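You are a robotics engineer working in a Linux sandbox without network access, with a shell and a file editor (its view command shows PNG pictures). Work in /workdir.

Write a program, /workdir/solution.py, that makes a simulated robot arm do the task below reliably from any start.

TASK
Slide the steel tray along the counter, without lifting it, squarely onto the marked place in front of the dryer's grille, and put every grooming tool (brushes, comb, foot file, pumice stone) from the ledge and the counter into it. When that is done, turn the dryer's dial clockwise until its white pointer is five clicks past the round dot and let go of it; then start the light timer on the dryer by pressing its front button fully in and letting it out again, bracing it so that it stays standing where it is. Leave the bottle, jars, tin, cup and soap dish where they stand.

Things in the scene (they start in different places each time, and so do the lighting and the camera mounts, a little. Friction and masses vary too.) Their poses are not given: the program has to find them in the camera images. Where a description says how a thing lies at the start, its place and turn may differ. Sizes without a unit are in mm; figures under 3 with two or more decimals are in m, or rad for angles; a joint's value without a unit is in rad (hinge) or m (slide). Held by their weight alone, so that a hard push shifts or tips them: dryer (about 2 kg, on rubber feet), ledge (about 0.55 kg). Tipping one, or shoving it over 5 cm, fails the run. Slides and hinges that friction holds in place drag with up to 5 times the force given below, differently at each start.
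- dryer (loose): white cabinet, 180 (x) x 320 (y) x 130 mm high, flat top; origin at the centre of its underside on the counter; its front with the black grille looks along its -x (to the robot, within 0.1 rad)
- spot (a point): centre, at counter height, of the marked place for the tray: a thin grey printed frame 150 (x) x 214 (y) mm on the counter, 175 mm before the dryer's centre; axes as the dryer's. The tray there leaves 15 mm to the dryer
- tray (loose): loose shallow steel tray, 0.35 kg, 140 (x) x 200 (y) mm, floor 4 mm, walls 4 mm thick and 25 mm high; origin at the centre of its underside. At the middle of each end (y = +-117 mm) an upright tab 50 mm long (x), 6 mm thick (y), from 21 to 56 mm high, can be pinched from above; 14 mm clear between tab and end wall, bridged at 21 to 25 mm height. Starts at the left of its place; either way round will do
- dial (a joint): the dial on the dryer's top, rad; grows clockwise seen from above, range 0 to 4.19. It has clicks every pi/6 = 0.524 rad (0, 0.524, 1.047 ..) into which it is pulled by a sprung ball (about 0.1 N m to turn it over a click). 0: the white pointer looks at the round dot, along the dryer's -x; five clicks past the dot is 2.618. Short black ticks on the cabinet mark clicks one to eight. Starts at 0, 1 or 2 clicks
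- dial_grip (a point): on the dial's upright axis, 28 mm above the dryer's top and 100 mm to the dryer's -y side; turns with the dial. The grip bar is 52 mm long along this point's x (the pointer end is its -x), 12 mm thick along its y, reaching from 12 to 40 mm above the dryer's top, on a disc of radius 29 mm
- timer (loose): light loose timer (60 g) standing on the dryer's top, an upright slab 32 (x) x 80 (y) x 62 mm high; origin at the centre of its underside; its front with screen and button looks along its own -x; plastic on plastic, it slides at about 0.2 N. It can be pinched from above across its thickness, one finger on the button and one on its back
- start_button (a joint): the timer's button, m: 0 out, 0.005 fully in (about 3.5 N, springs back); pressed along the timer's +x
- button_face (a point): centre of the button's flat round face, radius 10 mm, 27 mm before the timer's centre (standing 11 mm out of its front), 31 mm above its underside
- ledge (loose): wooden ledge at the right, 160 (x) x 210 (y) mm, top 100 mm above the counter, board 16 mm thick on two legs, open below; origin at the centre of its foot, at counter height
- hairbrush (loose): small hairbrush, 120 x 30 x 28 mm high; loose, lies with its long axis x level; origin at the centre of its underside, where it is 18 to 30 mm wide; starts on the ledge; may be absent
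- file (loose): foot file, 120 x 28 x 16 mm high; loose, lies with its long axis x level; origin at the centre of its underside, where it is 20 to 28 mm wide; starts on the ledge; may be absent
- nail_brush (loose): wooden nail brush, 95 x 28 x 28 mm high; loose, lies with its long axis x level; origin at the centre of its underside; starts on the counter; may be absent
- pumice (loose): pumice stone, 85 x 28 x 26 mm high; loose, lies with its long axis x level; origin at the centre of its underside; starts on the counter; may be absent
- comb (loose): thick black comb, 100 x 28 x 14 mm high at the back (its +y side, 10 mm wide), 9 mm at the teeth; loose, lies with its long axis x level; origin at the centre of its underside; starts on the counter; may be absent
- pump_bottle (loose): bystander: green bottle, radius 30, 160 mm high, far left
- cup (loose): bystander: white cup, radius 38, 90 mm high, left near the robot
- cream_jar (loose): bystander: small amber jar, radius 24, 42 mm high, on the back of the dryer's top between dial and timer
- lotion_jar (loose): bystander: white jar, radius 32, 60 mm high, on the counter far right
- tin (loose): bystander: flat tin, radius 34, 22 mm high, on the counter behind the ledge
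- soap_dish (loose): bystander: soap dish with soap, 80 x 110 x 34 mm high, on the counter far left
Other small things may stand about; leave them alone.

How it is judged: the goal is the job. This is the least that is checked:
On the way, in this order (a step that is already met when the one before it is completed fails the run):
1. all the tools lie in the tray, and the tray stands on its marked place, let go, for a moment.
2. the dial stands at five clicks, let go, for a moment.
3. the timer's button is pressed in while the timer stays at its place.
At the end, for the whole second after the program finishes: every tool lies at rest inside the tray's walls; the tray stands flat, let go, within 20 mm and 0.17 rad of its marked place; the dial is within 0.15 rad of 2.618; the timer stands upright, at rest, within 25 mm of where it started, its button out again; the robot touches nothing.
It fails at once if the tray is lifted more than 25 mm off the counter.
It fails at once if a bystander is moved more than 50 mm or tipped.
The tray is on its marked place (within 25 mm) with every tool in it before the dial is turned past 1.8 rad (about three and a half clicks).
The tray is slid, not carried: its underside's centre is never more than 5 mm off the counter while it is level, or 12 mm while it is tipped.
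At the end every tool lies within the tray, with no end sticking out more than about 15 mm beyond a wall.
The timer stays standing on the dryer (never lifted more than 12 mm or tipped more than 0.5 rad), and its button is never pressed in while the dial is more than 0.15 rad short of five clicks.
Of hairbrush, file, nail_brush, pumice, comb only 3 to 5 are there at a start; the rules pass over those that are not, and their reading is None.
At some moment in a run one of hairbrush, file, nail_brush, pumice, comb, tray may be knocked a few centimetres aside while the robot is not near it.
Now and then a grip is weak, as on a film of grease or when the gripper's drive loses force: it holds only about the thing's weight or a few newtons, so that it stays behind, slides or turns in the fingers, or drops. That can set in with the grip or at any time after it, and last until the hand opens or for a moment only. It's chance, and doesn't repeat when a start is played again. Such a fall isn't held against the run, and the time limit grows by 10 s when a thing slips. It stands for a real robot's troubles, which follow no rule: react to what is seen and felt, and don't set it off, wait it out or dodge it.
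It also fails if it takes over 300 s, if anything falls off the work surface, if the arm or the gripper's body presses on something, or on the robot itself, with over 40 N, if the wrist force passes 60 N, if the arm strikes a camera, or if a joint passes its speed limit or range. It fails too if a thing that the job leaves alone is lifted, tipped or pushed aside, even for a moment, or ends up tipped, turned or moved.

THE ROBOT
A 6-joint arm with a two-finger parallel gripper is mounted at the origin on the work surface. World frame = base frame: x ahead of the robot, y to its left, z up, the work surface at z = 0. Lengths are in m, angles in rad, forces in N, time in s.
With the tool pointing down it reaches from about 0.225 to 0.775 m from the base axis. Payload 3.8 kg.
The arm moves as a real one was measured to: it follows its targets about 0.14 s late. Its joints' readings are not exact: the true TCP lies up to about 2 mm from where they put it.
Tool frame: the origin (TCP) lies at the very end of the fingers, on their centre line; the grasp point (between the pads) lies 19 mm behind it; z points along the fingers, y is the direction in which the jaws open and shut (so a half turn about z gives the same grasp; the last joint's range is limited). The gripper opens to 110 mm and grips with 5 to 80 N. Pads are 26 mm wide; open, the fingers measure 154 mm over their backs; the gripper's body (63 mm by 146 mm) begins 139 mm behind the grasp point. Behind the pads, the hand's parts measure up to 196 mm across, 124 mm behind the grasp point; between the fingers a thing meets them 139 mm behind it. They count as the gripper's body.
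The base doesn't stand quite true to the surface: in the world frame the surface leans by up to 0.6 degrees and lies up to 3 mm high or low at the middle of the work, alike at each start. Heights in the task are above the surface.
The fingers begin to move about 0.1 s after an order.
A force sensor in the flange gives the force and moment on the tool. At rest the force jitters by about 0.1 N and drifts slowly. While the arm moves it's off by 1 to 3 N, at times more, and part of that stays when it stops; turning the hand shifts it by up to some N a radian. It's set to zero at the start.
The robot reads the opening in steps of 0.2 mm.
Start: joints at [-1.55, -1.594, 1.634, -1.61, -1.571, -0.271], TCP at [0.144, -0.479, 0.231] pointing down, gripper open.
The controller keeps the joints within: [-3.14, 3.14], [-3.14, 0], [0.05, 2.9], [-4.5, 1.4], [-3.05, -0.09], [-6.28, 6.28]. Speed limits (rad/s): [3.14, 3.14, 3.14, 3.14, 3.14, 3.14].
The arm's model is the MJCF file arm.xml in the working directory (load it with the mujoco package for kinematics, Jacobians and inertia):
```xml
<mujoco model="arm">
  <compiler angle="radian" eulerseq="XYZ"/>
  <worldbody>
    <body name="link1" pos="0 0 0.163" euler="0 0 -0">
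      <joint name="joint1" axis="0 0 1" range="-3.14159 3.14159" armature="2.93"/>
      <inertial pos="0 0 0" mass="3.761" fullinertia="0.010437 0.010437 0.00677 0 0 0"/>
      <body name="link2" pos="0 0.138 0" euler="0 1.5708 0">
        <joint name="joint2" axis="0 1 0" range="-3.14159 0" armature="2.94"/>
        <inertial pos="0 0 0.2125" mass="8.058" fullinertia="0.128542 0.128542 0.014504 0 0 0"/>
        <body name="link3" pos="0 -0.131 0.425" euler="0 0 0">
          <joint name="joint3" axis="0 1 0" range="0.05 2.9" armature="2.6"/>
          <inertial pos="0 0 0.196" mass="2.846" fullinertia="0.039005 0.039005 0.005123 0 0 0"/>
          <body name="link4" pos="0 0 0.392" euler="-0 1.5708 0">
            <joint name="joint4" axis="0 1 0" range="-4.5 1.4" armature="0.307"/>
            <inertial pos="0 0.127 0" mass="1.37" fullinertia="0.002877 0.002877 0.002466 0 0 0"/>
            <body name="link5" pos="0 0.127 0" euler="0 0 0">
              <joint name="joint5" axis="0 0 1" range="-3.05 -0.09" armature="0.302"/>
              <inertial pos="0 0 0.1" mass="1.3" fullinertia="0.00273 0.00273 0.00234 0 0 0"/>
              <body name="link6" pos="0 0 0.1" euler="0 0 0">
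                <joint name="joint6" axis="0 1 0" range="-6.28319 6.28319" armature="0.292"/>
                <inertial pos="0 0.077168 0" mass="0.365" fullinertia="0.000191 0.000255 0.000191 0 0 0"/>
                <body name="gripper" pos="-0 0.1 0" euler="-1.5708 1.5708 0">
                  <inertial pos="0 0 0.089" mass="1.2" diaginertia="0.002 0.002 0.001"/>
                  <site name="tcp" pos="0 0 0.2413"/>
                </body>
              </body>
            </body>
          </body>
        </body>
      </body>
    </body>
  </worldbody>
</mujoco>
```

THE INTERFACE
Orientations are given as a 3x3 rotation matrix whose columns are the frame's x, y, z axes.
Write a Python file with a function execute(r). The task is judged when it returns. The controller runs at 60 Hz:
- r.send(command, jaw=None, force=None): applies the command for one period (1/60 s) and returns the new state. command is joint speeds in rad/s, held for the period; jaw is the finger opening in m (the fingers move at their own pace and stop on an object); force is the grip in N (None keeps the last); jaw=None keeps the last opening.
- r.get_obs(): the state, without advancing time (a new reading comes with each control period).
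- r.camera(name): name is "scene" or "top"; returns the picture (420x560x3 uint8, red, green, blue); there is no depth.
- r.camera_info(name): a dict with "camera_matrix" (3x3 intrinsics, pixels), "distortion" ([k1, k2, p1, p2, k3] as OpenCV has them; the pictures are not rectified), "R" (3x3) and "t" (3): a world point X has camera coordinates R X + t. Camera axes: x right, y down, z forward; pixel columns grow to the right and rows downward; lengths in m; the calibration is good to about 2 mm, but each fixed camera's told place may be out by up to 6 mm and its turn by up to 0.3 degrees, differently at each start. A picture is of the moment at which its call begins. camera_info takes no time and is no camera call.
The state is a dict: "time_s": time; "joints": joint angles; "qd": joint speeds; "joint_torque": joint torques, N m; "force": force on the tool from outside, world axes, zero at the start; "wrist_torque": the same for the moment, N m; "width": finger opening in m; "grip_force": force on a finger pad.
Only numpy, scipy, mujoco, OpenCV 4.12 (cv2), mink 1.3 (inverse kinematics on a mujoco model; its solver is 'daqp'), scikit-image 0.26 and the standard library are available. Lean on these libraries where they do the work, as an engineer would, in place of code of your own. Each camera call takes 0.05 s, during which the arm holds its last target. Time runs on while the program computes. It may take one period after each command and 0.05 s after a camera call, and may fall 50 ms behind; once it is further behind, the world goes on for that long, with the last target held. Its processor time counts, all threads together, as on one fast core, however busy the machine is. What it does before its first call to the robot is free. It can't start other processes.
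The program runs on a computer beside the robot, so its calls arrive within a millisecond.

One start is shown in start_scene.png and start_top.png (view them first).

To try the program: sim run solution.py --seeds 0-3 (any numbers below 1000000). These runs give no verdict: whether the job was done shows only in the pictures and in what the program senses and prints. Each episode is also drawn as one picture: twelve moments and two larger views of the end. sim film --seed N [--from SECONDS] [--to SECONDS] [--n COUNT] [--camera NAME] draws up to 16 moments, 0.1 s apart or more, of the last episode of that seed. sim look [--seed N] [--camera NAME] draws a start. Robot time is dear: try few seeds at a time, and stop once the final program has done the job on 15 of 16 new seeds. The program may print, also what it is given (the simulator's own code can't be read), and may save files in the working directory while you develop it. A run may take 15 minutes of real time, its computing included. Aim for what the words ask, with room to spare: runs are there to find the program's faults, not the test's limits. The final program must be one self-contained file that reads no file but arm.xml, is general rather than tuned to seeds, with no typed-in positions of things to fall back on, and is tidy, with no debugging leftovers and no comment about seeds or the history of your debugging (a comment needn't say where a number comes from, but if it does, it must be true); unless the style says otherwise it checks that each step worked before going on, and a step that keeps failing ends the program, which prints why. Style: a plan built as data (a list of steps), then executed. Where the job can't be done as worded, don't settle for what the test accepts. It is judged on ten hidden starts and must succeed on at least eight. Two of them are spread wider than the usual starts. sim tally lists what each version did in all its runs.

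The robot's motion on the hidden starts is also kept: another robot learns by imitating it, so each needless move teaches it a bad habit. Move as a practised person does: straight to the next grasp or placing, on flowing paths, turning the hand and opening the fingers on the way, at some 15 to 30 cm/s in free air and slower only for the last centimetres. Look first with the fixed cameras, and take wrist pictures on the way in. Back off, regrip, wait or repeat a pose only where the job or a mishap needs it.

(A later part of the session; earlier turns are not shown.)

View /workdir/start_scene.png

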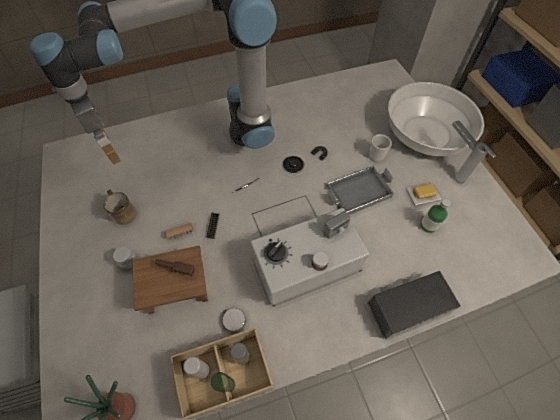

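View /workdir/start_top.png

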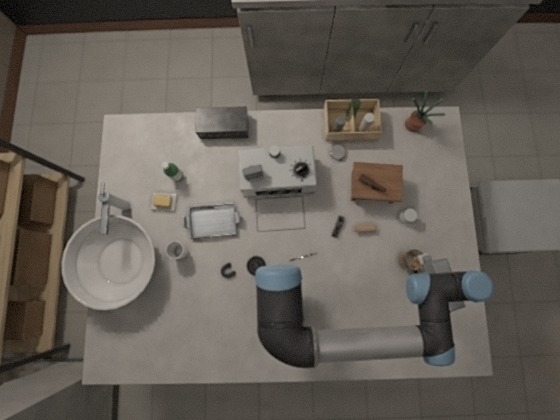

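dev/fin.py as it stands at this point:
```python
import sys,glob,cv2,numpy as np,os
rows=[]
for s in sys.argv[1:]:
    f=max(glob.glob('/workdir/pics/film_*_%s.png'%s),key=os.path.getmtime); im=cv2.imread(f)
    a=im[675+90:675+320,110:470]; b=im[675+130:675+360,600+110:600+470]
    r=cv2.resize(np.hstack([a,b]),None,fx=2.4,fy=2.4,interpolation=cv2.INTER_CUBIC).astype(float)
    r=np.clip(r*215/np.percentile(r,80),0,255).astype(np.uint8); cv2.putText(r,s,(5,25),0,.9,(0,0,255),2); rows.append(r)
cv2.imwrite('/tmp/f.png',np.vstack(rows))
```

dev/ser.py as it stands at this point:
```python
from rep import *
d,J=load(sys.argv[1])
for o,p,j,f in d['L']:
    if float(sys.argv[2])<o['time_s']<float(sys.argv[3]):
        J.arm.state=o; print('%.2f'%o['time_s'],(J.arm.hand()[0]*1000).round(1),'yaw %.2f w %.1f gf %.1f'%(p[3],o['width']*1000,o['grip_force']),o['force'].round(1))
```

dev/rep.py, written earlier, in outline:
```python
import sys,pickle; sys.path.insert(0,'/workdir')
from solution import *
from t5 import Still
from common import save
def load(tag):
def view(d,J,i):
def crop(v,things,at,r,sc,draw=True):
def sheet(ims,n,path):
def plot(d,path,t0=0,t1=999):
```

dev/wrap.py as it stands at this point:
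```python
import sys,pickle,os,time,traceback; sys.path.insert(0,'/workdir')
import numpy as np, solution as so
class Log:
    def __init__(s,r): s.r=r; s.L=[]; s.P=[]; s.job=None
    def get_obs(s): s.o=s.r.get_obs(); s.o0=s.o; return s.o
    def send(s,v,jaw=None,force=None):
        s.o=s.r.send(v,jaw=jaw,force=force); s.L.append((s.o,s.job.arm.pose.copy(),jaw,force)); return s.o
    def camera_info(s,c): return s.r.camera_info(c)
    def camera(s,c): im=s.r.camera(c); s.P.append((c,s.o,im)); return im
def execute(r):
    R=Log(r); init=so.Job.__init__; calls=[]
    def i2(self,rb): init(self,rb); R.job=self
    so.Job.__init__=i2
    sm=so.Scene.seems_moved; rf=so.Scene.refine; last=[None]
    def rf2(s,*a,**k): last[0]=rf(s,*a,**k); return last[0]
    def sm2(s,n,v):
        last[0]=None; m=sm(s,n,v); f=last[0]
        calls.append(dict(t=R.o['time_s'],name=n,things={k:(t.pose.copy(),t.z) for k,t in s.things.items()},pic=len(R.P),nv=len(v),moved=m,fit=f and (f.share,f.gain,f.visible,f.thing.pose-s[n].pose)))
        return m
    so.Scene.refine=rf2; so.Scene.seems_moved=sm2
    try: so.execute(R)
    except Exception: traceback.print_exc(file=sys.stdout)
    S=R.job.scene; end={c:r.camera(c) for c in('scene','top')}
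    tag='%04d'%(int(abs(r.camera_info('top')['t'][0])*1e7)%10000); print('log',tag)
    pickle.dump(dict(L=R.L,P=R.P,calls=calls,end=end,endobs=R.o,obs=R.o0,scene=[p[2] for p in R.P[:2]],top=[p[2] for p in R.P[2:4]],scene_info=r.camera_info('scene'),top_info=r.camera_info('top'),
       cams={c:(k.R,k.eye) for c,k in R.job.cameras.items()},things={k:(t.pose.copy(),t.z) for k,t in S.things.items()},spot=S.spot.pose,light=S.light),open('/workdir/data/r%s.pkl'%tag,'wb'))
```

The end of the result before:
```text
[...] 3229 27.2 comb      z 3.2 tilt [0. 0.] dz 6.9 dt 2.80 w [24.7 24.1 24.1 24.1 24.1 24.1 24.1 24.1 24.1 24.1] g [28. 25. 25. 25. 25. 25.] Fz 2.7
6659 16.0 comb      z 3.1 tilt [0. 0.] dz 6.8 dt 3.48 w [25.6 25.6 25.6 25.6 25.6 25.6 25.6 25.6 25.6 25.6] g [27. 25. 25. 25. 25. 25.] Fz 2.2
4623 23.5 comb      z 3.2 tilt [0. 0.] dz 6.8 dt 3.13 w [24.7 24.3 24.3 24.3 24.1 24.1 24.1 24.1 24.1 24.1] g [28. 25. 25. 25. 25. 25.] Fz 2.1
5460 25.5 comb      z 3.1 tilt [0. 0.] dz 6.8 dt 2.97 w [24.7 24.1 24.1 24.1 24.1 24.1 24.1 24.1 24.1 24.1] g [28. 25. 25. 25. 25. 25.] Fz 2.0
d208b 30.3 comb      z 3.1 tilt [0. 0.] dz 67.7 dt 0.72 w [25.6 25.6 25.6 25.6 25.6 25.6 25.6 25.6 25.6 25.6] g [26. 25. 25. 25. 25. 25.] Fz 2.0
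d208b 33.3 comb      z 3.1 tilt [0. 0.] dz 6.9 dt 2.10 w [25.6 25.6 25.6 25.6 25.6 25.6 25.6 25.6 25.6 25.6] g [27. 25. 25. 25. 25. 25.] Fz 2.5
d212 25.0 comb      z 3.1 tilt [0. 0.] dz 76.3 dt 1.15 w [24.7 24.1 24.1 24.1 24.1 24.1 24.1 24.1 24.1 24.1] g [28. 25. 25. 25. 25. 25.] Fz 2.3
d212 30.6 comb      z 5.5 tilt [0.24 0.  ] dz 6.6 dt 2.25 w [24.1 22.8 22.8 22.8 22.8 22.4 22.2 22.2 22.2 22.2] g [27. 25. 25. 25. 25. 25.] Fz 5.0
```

```bash
cd /workdir && sim run solution.py --seeds 224-227 2>&1 | tail -70; python dev/fin.py 224 225 226 227
```

View /tmp/f.png

```text
seed 224: ran (48.86 s, 3.46 s of it while the program computed)
  peaks (forces smoothed over 0.04 s; joint_speed as a share of its limit): {'wrist_N': 4.12, 'joint_speed': 0.51}
  printed:
      8.4 s  done: slide the tray onto its place
     14.4 s  done: put the file in the tray
     20.4 s  done: put the hairbrush in the tray
     26.0 s  done: put the pumice in the tray
     28.3 s  could not put the nail_brush in the tray: the nail_brush seems to have moved
     36.8 s  done: put the nail_brush in the tray
     41.4 s  done: turn the dial to five clicks
     45.5 s  done: start the timer
     47.4 s  done: withdraw and check
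seed 225: ran (45.63 s, 3.88 s of it while the program computed)
  peaks (forces smoothed over 0.04 s; joint_speed as a share of its limit): {'wrist_N': 8.23, 'joint_speed': 0.41}
  printed:
     10.1 s  done: slide the tray onto its place
     16.1 s  done: put the file in the tray
     21.0 s  done: put the pumice in the tray
     27.9 s  done: put the nail_brush in the tray
     27.9 s  could not turn the dial to five clicks: the tray is not ready
     32.6 s  done: slide the tray onto its place
     38.8 s  done: turn the dial to five clicks
     42.2 s  done: start the timer
     44.0 s  done: withdraw and check
seed 226: ran (35.87 s, 2.85 s of it while the program computed)
  peaks (forces smoothed over 0.04 s; joint_speed as a share of its limit): {'wrist_N': 7.7, 'joint_speed': 0.44}
  printed:
      7.8 s  done: slide the tray onto its place
     13.5 s  done: put the hairbrush in the tray
     18.2 s  done: put the comb in the tray
     24.2 s  done: put the pumice in the tray
     29.1 s  done: turn the dial to five clicks
     32.6 s  done: start the timer
     34.4 s  done: withdraw and check
seed 227: ran (50.54 s, 4.31 s of it while the program computed)
  peaks (forces smoothed over 0.04 s; joint_speed as a share of its limit): {'wrist_N': 6.43, 'joint_speed': 0.41}
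  printed:
      9.1 s  done: slide the tray onto its place
     14.8 s  done: put the file in the tray
     21.4 s  done: put the hairbrush in the tray
     26.3 s  done: put the comb in the tray
     33.4 s  done: put the pumice in the tray
     39.5 s  done: put the nail_brush in the tray
     44.1 s  done: turn the dial to five clicks
     47.4 s  done: start the timer
     49.1 s  done: withdraw and check
seed 224 drawn, picture: /workdir/pics/film_208_224.png
seed 225 drawn, picture: /workdir/pics/film_208_225.png
seed 226 drawn, picture: /workdir/pics/film_208_226.png
seed 227 drawn, picture: /workdir/pics/film_208_227.png
4 run
```

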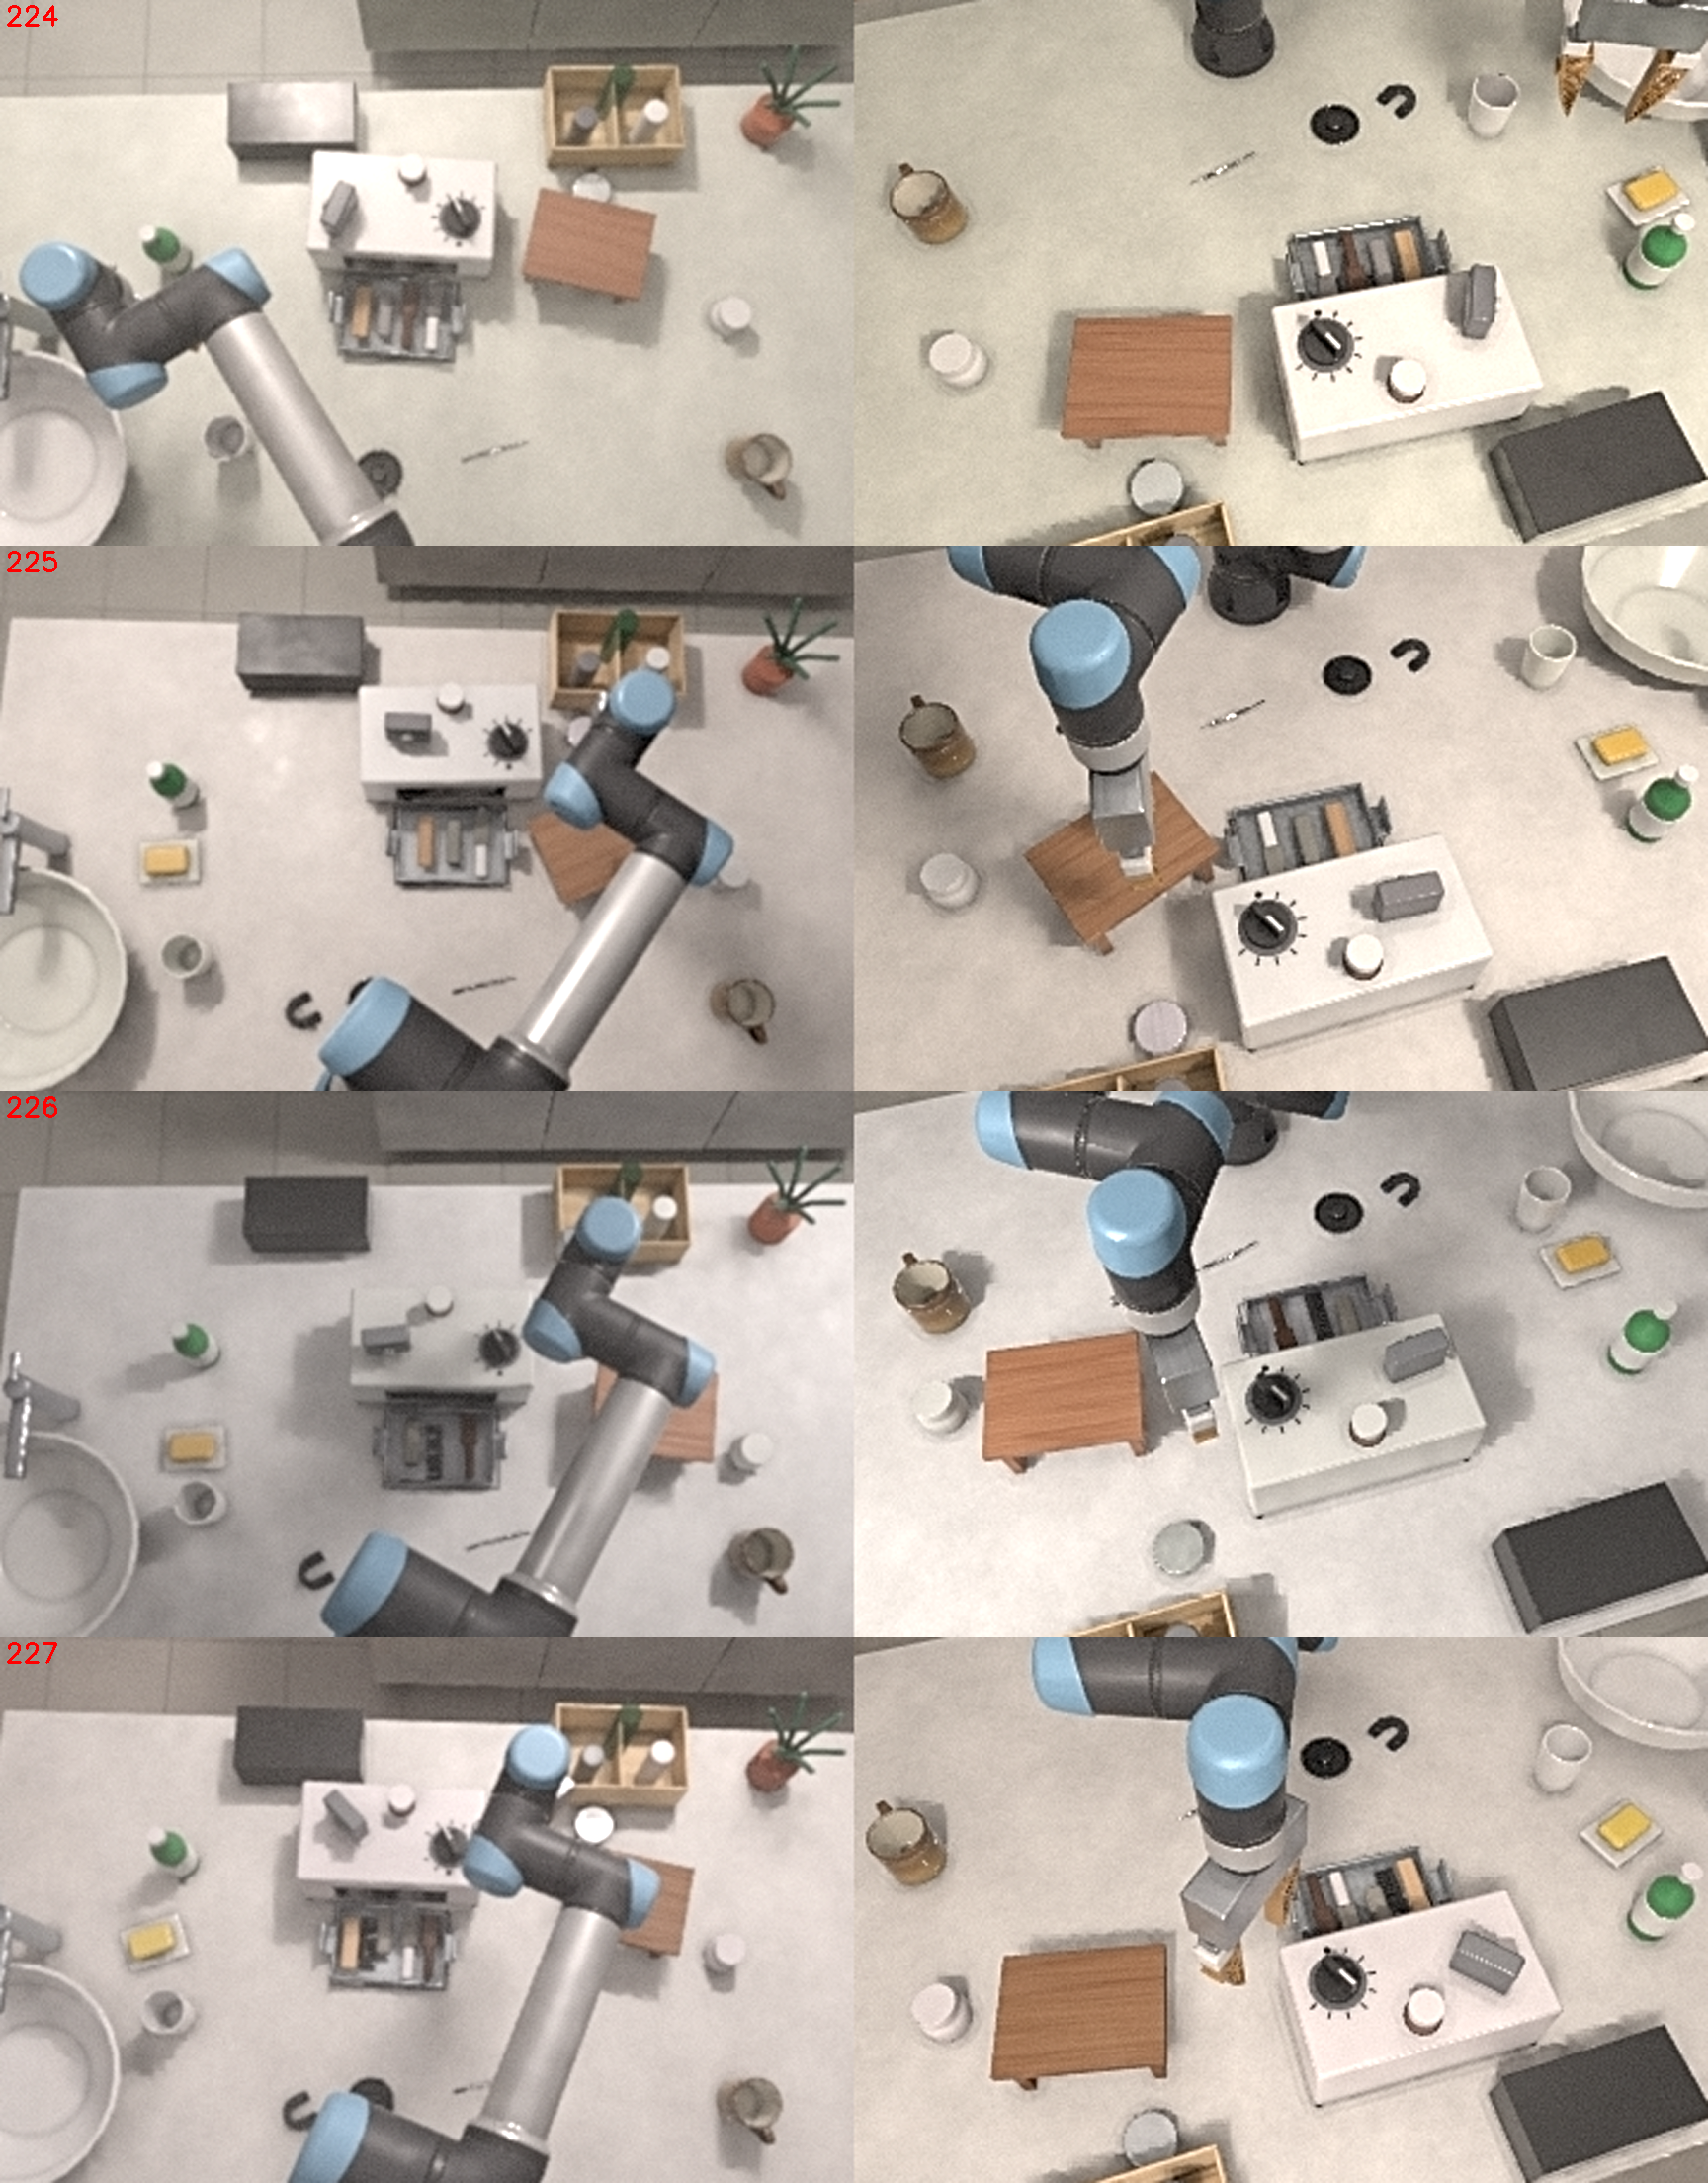

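```bash
cd /workdir && sim run solution.py --seeds 228-231 2>&1 | tail -70; python dev/fin.py 228 229 230 231
```

View /tmp/f.png

```text
seed 228: ran (25.37 s, 4.92 s of it while the program computed)
  peaks (forces smoothed over 0.04 s; joint_speed as a share of its limit): {'wrist_N': 4.95, 'joint_speed': 0.48}
  printed:
      9.9 s  done: slide the tray onto its place
     16.5 s  done: put the file in the tray
     19.5 s  could not put the comb in the tray: the fingers did not close on the comb
     21.7 s  could not put the comb in the tray: the comb cannot be found
     21.7 s  could not put the comb in the tray: the comb cannot be found
     21.7 s  could not put the comb in the tray: the comb cannot be found
     21.7 s  could not put the comb in the tray: the comb cannot be found
    Giving up after 5 tries to put the comb in the tray.
seed 229: ran (43.05 s, 2.67 s of it while the program computed)
  peaks (forces smoothed over 0.04 s; joint_speed as a share of its limit): {'wrist_N': 11.31, 'joint_speed': 0.55}
  printed:
      9.4 s  done: slide the tray onto its place
     14.8 s  done: put the file in the tray
     20.8 s  done: put the hairbrush in the tray
     25.9 s  done: put the pumice in the tray
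     31.2 s  done: turn the dial to five clicks
     34.2 s  could not start the timer: the dial stands at 1 clicks
     36.7 s  could not turn the dial to five clicks: the hand met something on its way
     38.0 s  could not turn the dial to five clicks: the hand met something on its way
     39.2 s  could not turn the dial to five clicks: the hand met something on its way
     40.5 s  could not turn the dial to five clicks: the hand met something on its way
     41.8 s  could not turn the dial to five clicks: the hand met something on its way
    Giving up after 5 tries to turn the dial to five clicks.
seed 230: ran (46.48 s, 2.92 s of it while the program computed)
  peaks (forces smoothed over 0.04 s; joint_speed as a share of its limit): {'wrist_N': 6.81, 'joint_speed': 0.48}
  printed:
      9.1 s  done: slide the tray onto its place
     15.0 s  done: put the file in the tray
     21.8 s  done: put the hairbrush in the tray
     27.7 s  done: put the pumice in the tray
     33.5 s  done: put the nail_brush in the tray
     38.8 s  done: turn the dial to five clicks
     43.3 s  done: start the timer
     45.0 s  done: withdraw and check
seed 231: ran (41.59 s, 7.29 s of it while the program computed)
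  peaks (forces smoothed over 0.04 s; joint_speed as a share of its limit): {'wrist_N': 5.65, 'joint_speed': 0.41}
  printed:
     10.5 s  done: slide the tray onto its place
     16.2 s  done: put the file in the tray
     23.1 s  done: put the hairbrush in the tray
     28.4 s  done: put the comb in the tray
     34.0 s  done: turn the dial to five clicks
     37.2 s  done: start the timer
     39.2 s  done: withdraw and check
seed 228 drawn, picture: /workdir/pics/film_212_228.png
seed 229 drawn, picture: /workdir/pics/film_212_229.png
seed 230 drawn, picture: /workdir/pics/film_212_230.png
seed 231 drawn, picture: /workdir/pics/film_212_231.png
4 run
```

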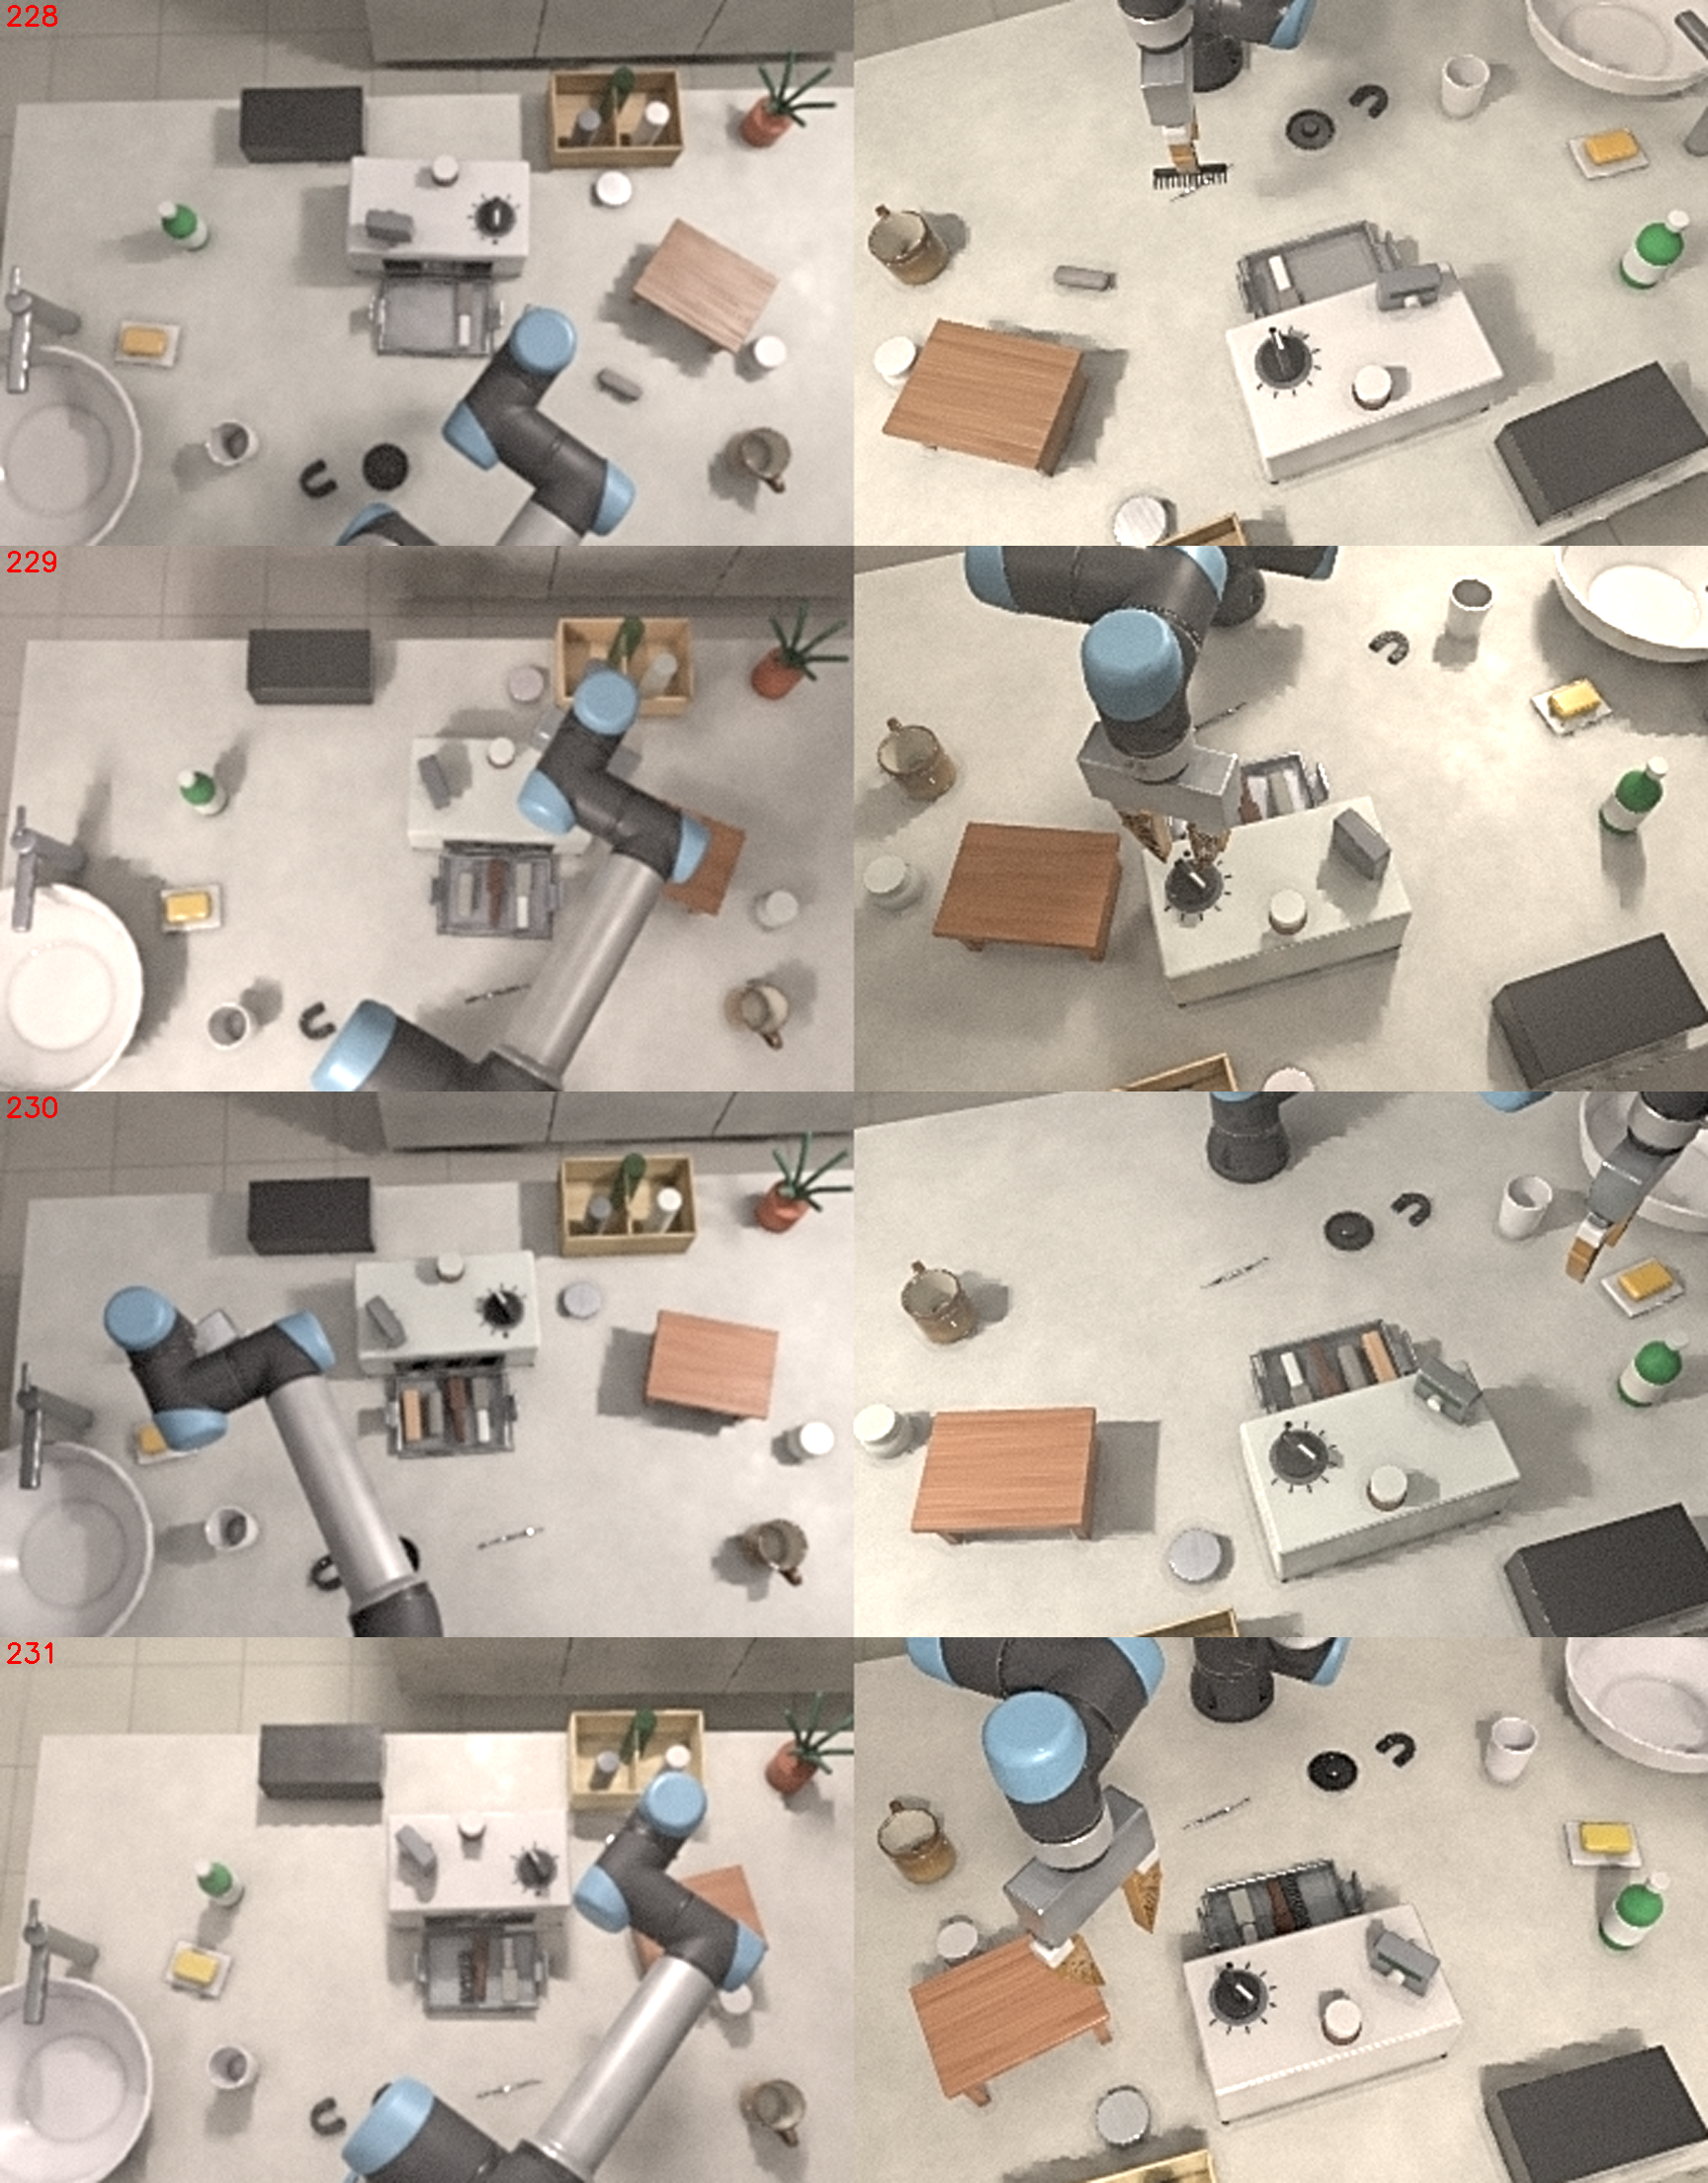

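```bash
cd /workdir && export OPENBLAS_NUM_THREADS=1 OMP_NUM_THREADS=1 && sed -i 's/    so.Scene.refine=rf2; /    so.Scene.refine=rf2; /' dev/wrap.py && sim film --seed 228 --from 16.5 --to 22 --n 16 --camera scene; sim run dev/wrap.py --seeds 228,229 2>&1 | tail -40
```

```text
picture: /workdir/pics/part_5_228.png
seed 228: ran (39.48 s, 2.52 s of it while the program computed)
  peaks (forces smoothed over 0.04 s; joint_speed as a share of its limit): {'wrist_N': 8.23, 'joint_speed': 0.48}
  printed:
      8.9 s  done: slide the tray onto its place
     15.4 s  done: put the file in the tray
     21.7 s  done: put the comb in the tray
     27.5 s  done: put the pumice in the tray
     32.8 s  done: turn the dial to five clicks
     36.2 s  done: start the timer
     37.9 s  done: withdraw and check
    log 9047
seed 229: ran (43.58 s, 3.1 s of it while the program computed)
  peaks (forces smoothed over 0.04 s; joint_speed as a share of its limit): {'wrist_N': 12.23, 'joint_speed': 0.55}
  printed:
      9.8 s  done: slide the tray onto its place
     15.2 s  done: put the file in the tray
     21.2 s  done: put the hairbrush in the tray
     26.4 s  done: put the pumice in the tray
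     31.6 s  done: turn the dial to five clicks
     34.7 s  could not start the timer: the dial stands at 1 clicks
     37.1 s  could not turn the dial to five clicks: the hand met something on its way
     38.4 s  could not turn the dial to five clicks: the hand met something on its way
     39.7 s  could not turn the dial to five clicks: the hand met something on its way
     40.9 s  could not turn the dial to five clicks: the hand met something on its way
     42.2 s  could not turn the dial to five clicks: the hand met something on its way
    Giving up after 5 tries to turn the dial to five clicks.
    log 3506
seed 228 drawn, picture: /workdir/pics/film_214_228.png
seed 229 drawn, picture: /workdir/pics/film_214_229.png
2 run
```

View /workdir/pics/part_5_228.png

```bash
cd /workdir && export OPENBLAS_NUM_THREADS=1 OMP_NUM_THREADS=1 && python dev/ser.py 9047 17.6 19.2 | awk 'NR%2'; cat > dev/dl.py <<'E'
from rep import *
d,J=load('3506'); S=J.scene; ims=[]
I=[i for i,p in enumerate(d['P']) if 33<p[1]['time_s']<35]; print(I, S['dial'].pose, d['calls'][0]['things']['dial'])
V=[view(d,J,i) for i in I]
for v in V: ims.append(crop(v,[],S['dial'].origin+[0,0,.03],22,12)); ims.append(crop(v,[S['dial']],S['dial'].origin+[0,0,.03],22,12))
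sheet(ims,4,'/tmp/c.png')
E
python dev/dl.py
```

View /tmp/c.png

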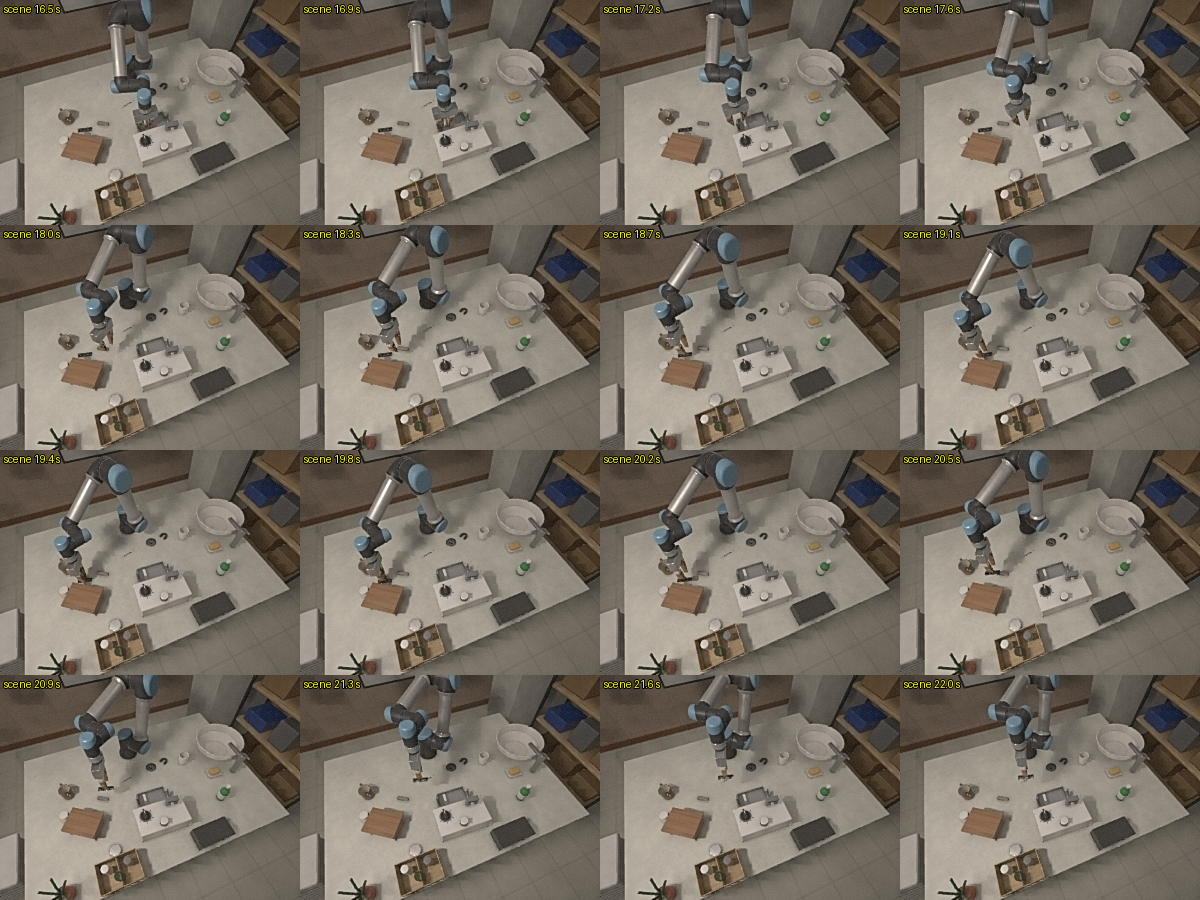

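```text
17.61 [ 362.9 -413.2   61.8] yaw 4.45 w 56.0 gf 0.0 [0.9 3.4 0.7]
17.64 [ 361.  -419.2   57.6] yaw 4.45 w 56.0 gf 0.0 [1.5 2.7 1.2]
17.68 [ 359.5 -424.5   52.9] yaw 4.45 w 56.0 gf 0.0 [-0.   2.4  0.9]
17.71 [ 358.4 -428.8   47.9] yaw 4.45 w 56.0 gf 0.0 [0.8 2.8 0.4]
17.74 [ 357.8 -431.8   42.5] yaw 4.45 w 56.0 gf 0.0 [0.9 2.6 0.8]
17.77 [ 357.5 -433.8   37.1] yaw 4.45 w 56.0 gf 0.0 [1.3 3.8 0.1]
17.81 [ 357.6 -435.1   31.8] yaw 4.45 w 56.0 gf 0.0 [1.2 3.1 0.7]
17.84 [ 357.8 -435.9   27.1] yaw 4.45 w 56.0 gf 0.0 [1.7 2.9 0.8]
17.88 [ 358.  -436.4   22.9] yaw 4.45 w 56.0 gf 0.0 [ 0.9  2.5 -0.4]
17.91 [ 358.3 -436.7   19.4] yaw 4.45 w 56.0 gf 0.0 [0.9 4.2 0.6]
17.94 [ 358.6 -436.9   16.6] yaw 4.45 w 56.0 gf 0.0 [0.6 3.8 0.4]
17.98 [ 358.9 -437.1   14.2] yaw 4.45 w 56.0 gf 0.0 [1.  4.1 0.6]
18.01 [ 359.1 -437.3   12.2] yaw 4.45 w 56.0 gf 0.0 [0.7 4.  0.5]
18.04 [ 359.3 -437.4   10.5] yaw 4.45 w 56.0 gf 0.0 [0.2 3.7 0.4]
18.07 [ 359.5 -437.5    9. ] yaw 4.45 w 56.0 gf 0.0 [ 1.1  3.9 -0. ]
18.21 [ 359.8 -437.6    5.9] yaw 4.45 w 51.1 gf 0.0 [0.4 3.8 0.2]
18.24 [ 359.8 -437.6    5.7] yaw 4.45 w 41.7 gf 0.0 [0.2 3.8 0.6]
18.27 [ 359.9 -437.7    5.5] yaw 4.45 w 30.0 gf 0.8 [-0.5  4.3  0.6]
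18.31 [ 359.9 -437.7    5.5] yaw 4.45 w 24.7 gf 25.0 [0.1 4.4 2. ]
18.34 [ 359.9 -437.7    5.5] yaw 4.45 w 24.7 gf 25.0 [0.2 4.5 2.2]
18.38 [ 359.9 -437.8    5.5] yaw 4.45 w 24.7 gf 25.0 [0.3 4.7 2.2]
18.41 [ 359.9 -437.8    5.5] yaw 4.45 w 24.7 gf 25.0 [0.5 4.7 1.9]
18.44 [ 359.9 -437.8    5.6] yaw 4.45 w 24.5 gf 26.3 [0.1 4.8 3.3]
18.48 [ 359.8 -437.7    5.9] yaw 4.45 w 24.5 gf 26.1 [ 0.8  4.4 -0.3]
18.51 [ 359.7 -437.6    6.5] yaw 4.45 w 24.5 gf 26.1 [ 0.8  4.3 -0.7]
18.54 [ 359.5 -437.5    7.6] yaw 4.45 w 24.5 gf 26.1 [ 0.7  4.7 -1.5]
18.57 [ 359.3 -437.3    9.6] yaw 4.45 w 24.5 gf 26.1 [ 1.3  4.2 -1.6]
18.61 [ 358.9 -437.2   12.3] yaw 4.45 w 24.5 gf 26.1 [ 1.4  3.4 -1. ]
18.64 [ 358.5 -437.1   15.9] yaw 4.45 w 24.5 gf 26.1 [ 1.   3.7 -1.6]
18.68 [ 358.  -436.9   20.5] yaw 4.45 w 24.5 gf 26.1 [ 0.5  3.6 -1.9]
18.71 [ 357.5 -436.4   25.8] yaw 4.44 w 24.5 gf 26.1 [ 0.7  2.6 -1.7]
18.74 [ 357.2 -435.2   31.7] yaw 4.44 w 24.5 gf 26.1 [ 0.2  2.  -1.2]
18.77 [ 357.2 -433.2   37.9] yaw 4.43 w 24.5 gf 26.1 [ 0.1  2.6 -1.5]
18.81 [ 357.5 -430.    44.2] yaw 4.41 w 24.5 gf 26.1 [-0.1  1.1 -0.2]
18.84 [ 358.3 -425.6   50.3] yaw 4.40 w 24.5 gf 26.1 [-0.2  1.5 -0.5]
18.88 [ 359.4 -420.    56. ] yaw 4.38 w 24.5 gf 26.1 [-0.9  1.9 -0.4]
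18.91 [ 360.9 -413.6   61.3] yaw 4.37 w 24.5 gf 26.1 [-1.5  2.3 -0.2]
18.94 [ 362.7 -406.6   66. ] yaw 4.35 w 24.5 gf 26.1 [-0.7  2.7  0.1]
18.98 [ 364.7 -399.    70.2] yaw 4.33 w 24.5 gf 26.1 [1.2 2.1 0.4]
19.01 [ 366.9 -391.1   73.9] yaw 4.31 w 24.5 gf 26.1 [0.5 2.3 0.9]
19.04 [ 369.1 -383.    77.1] yaw 4.28 w 24.5 gf 26.1 [0.7 2.1 0.8]
19.07 [ 371.4 -374.8   79.9] yaw 4.26 w 24.5 gf 26.1 [-0.5  4.  -0.1]
19.11 [ 373.8 -366.6   82.3] yaw 4.23 w 24.5 gf 26.1 [ 0.7  3.5 -0.2]
19.14 [ 376.2 -358.3   84.4] yaw 4.21 w 24.5 gf 26.1 [ 1.3  3.8 -0.2]
19.18 [ 378.6 -350.1   86.3] yaw 4.18 w 24.5 gf 26.1 [0.8 3.6 0.4]
[21, 22] [ 0.58154212 -0.18581447 -0.56150611] (array([ 0.58784233, -0.18380726, -0.03790733]), 0.13)
```

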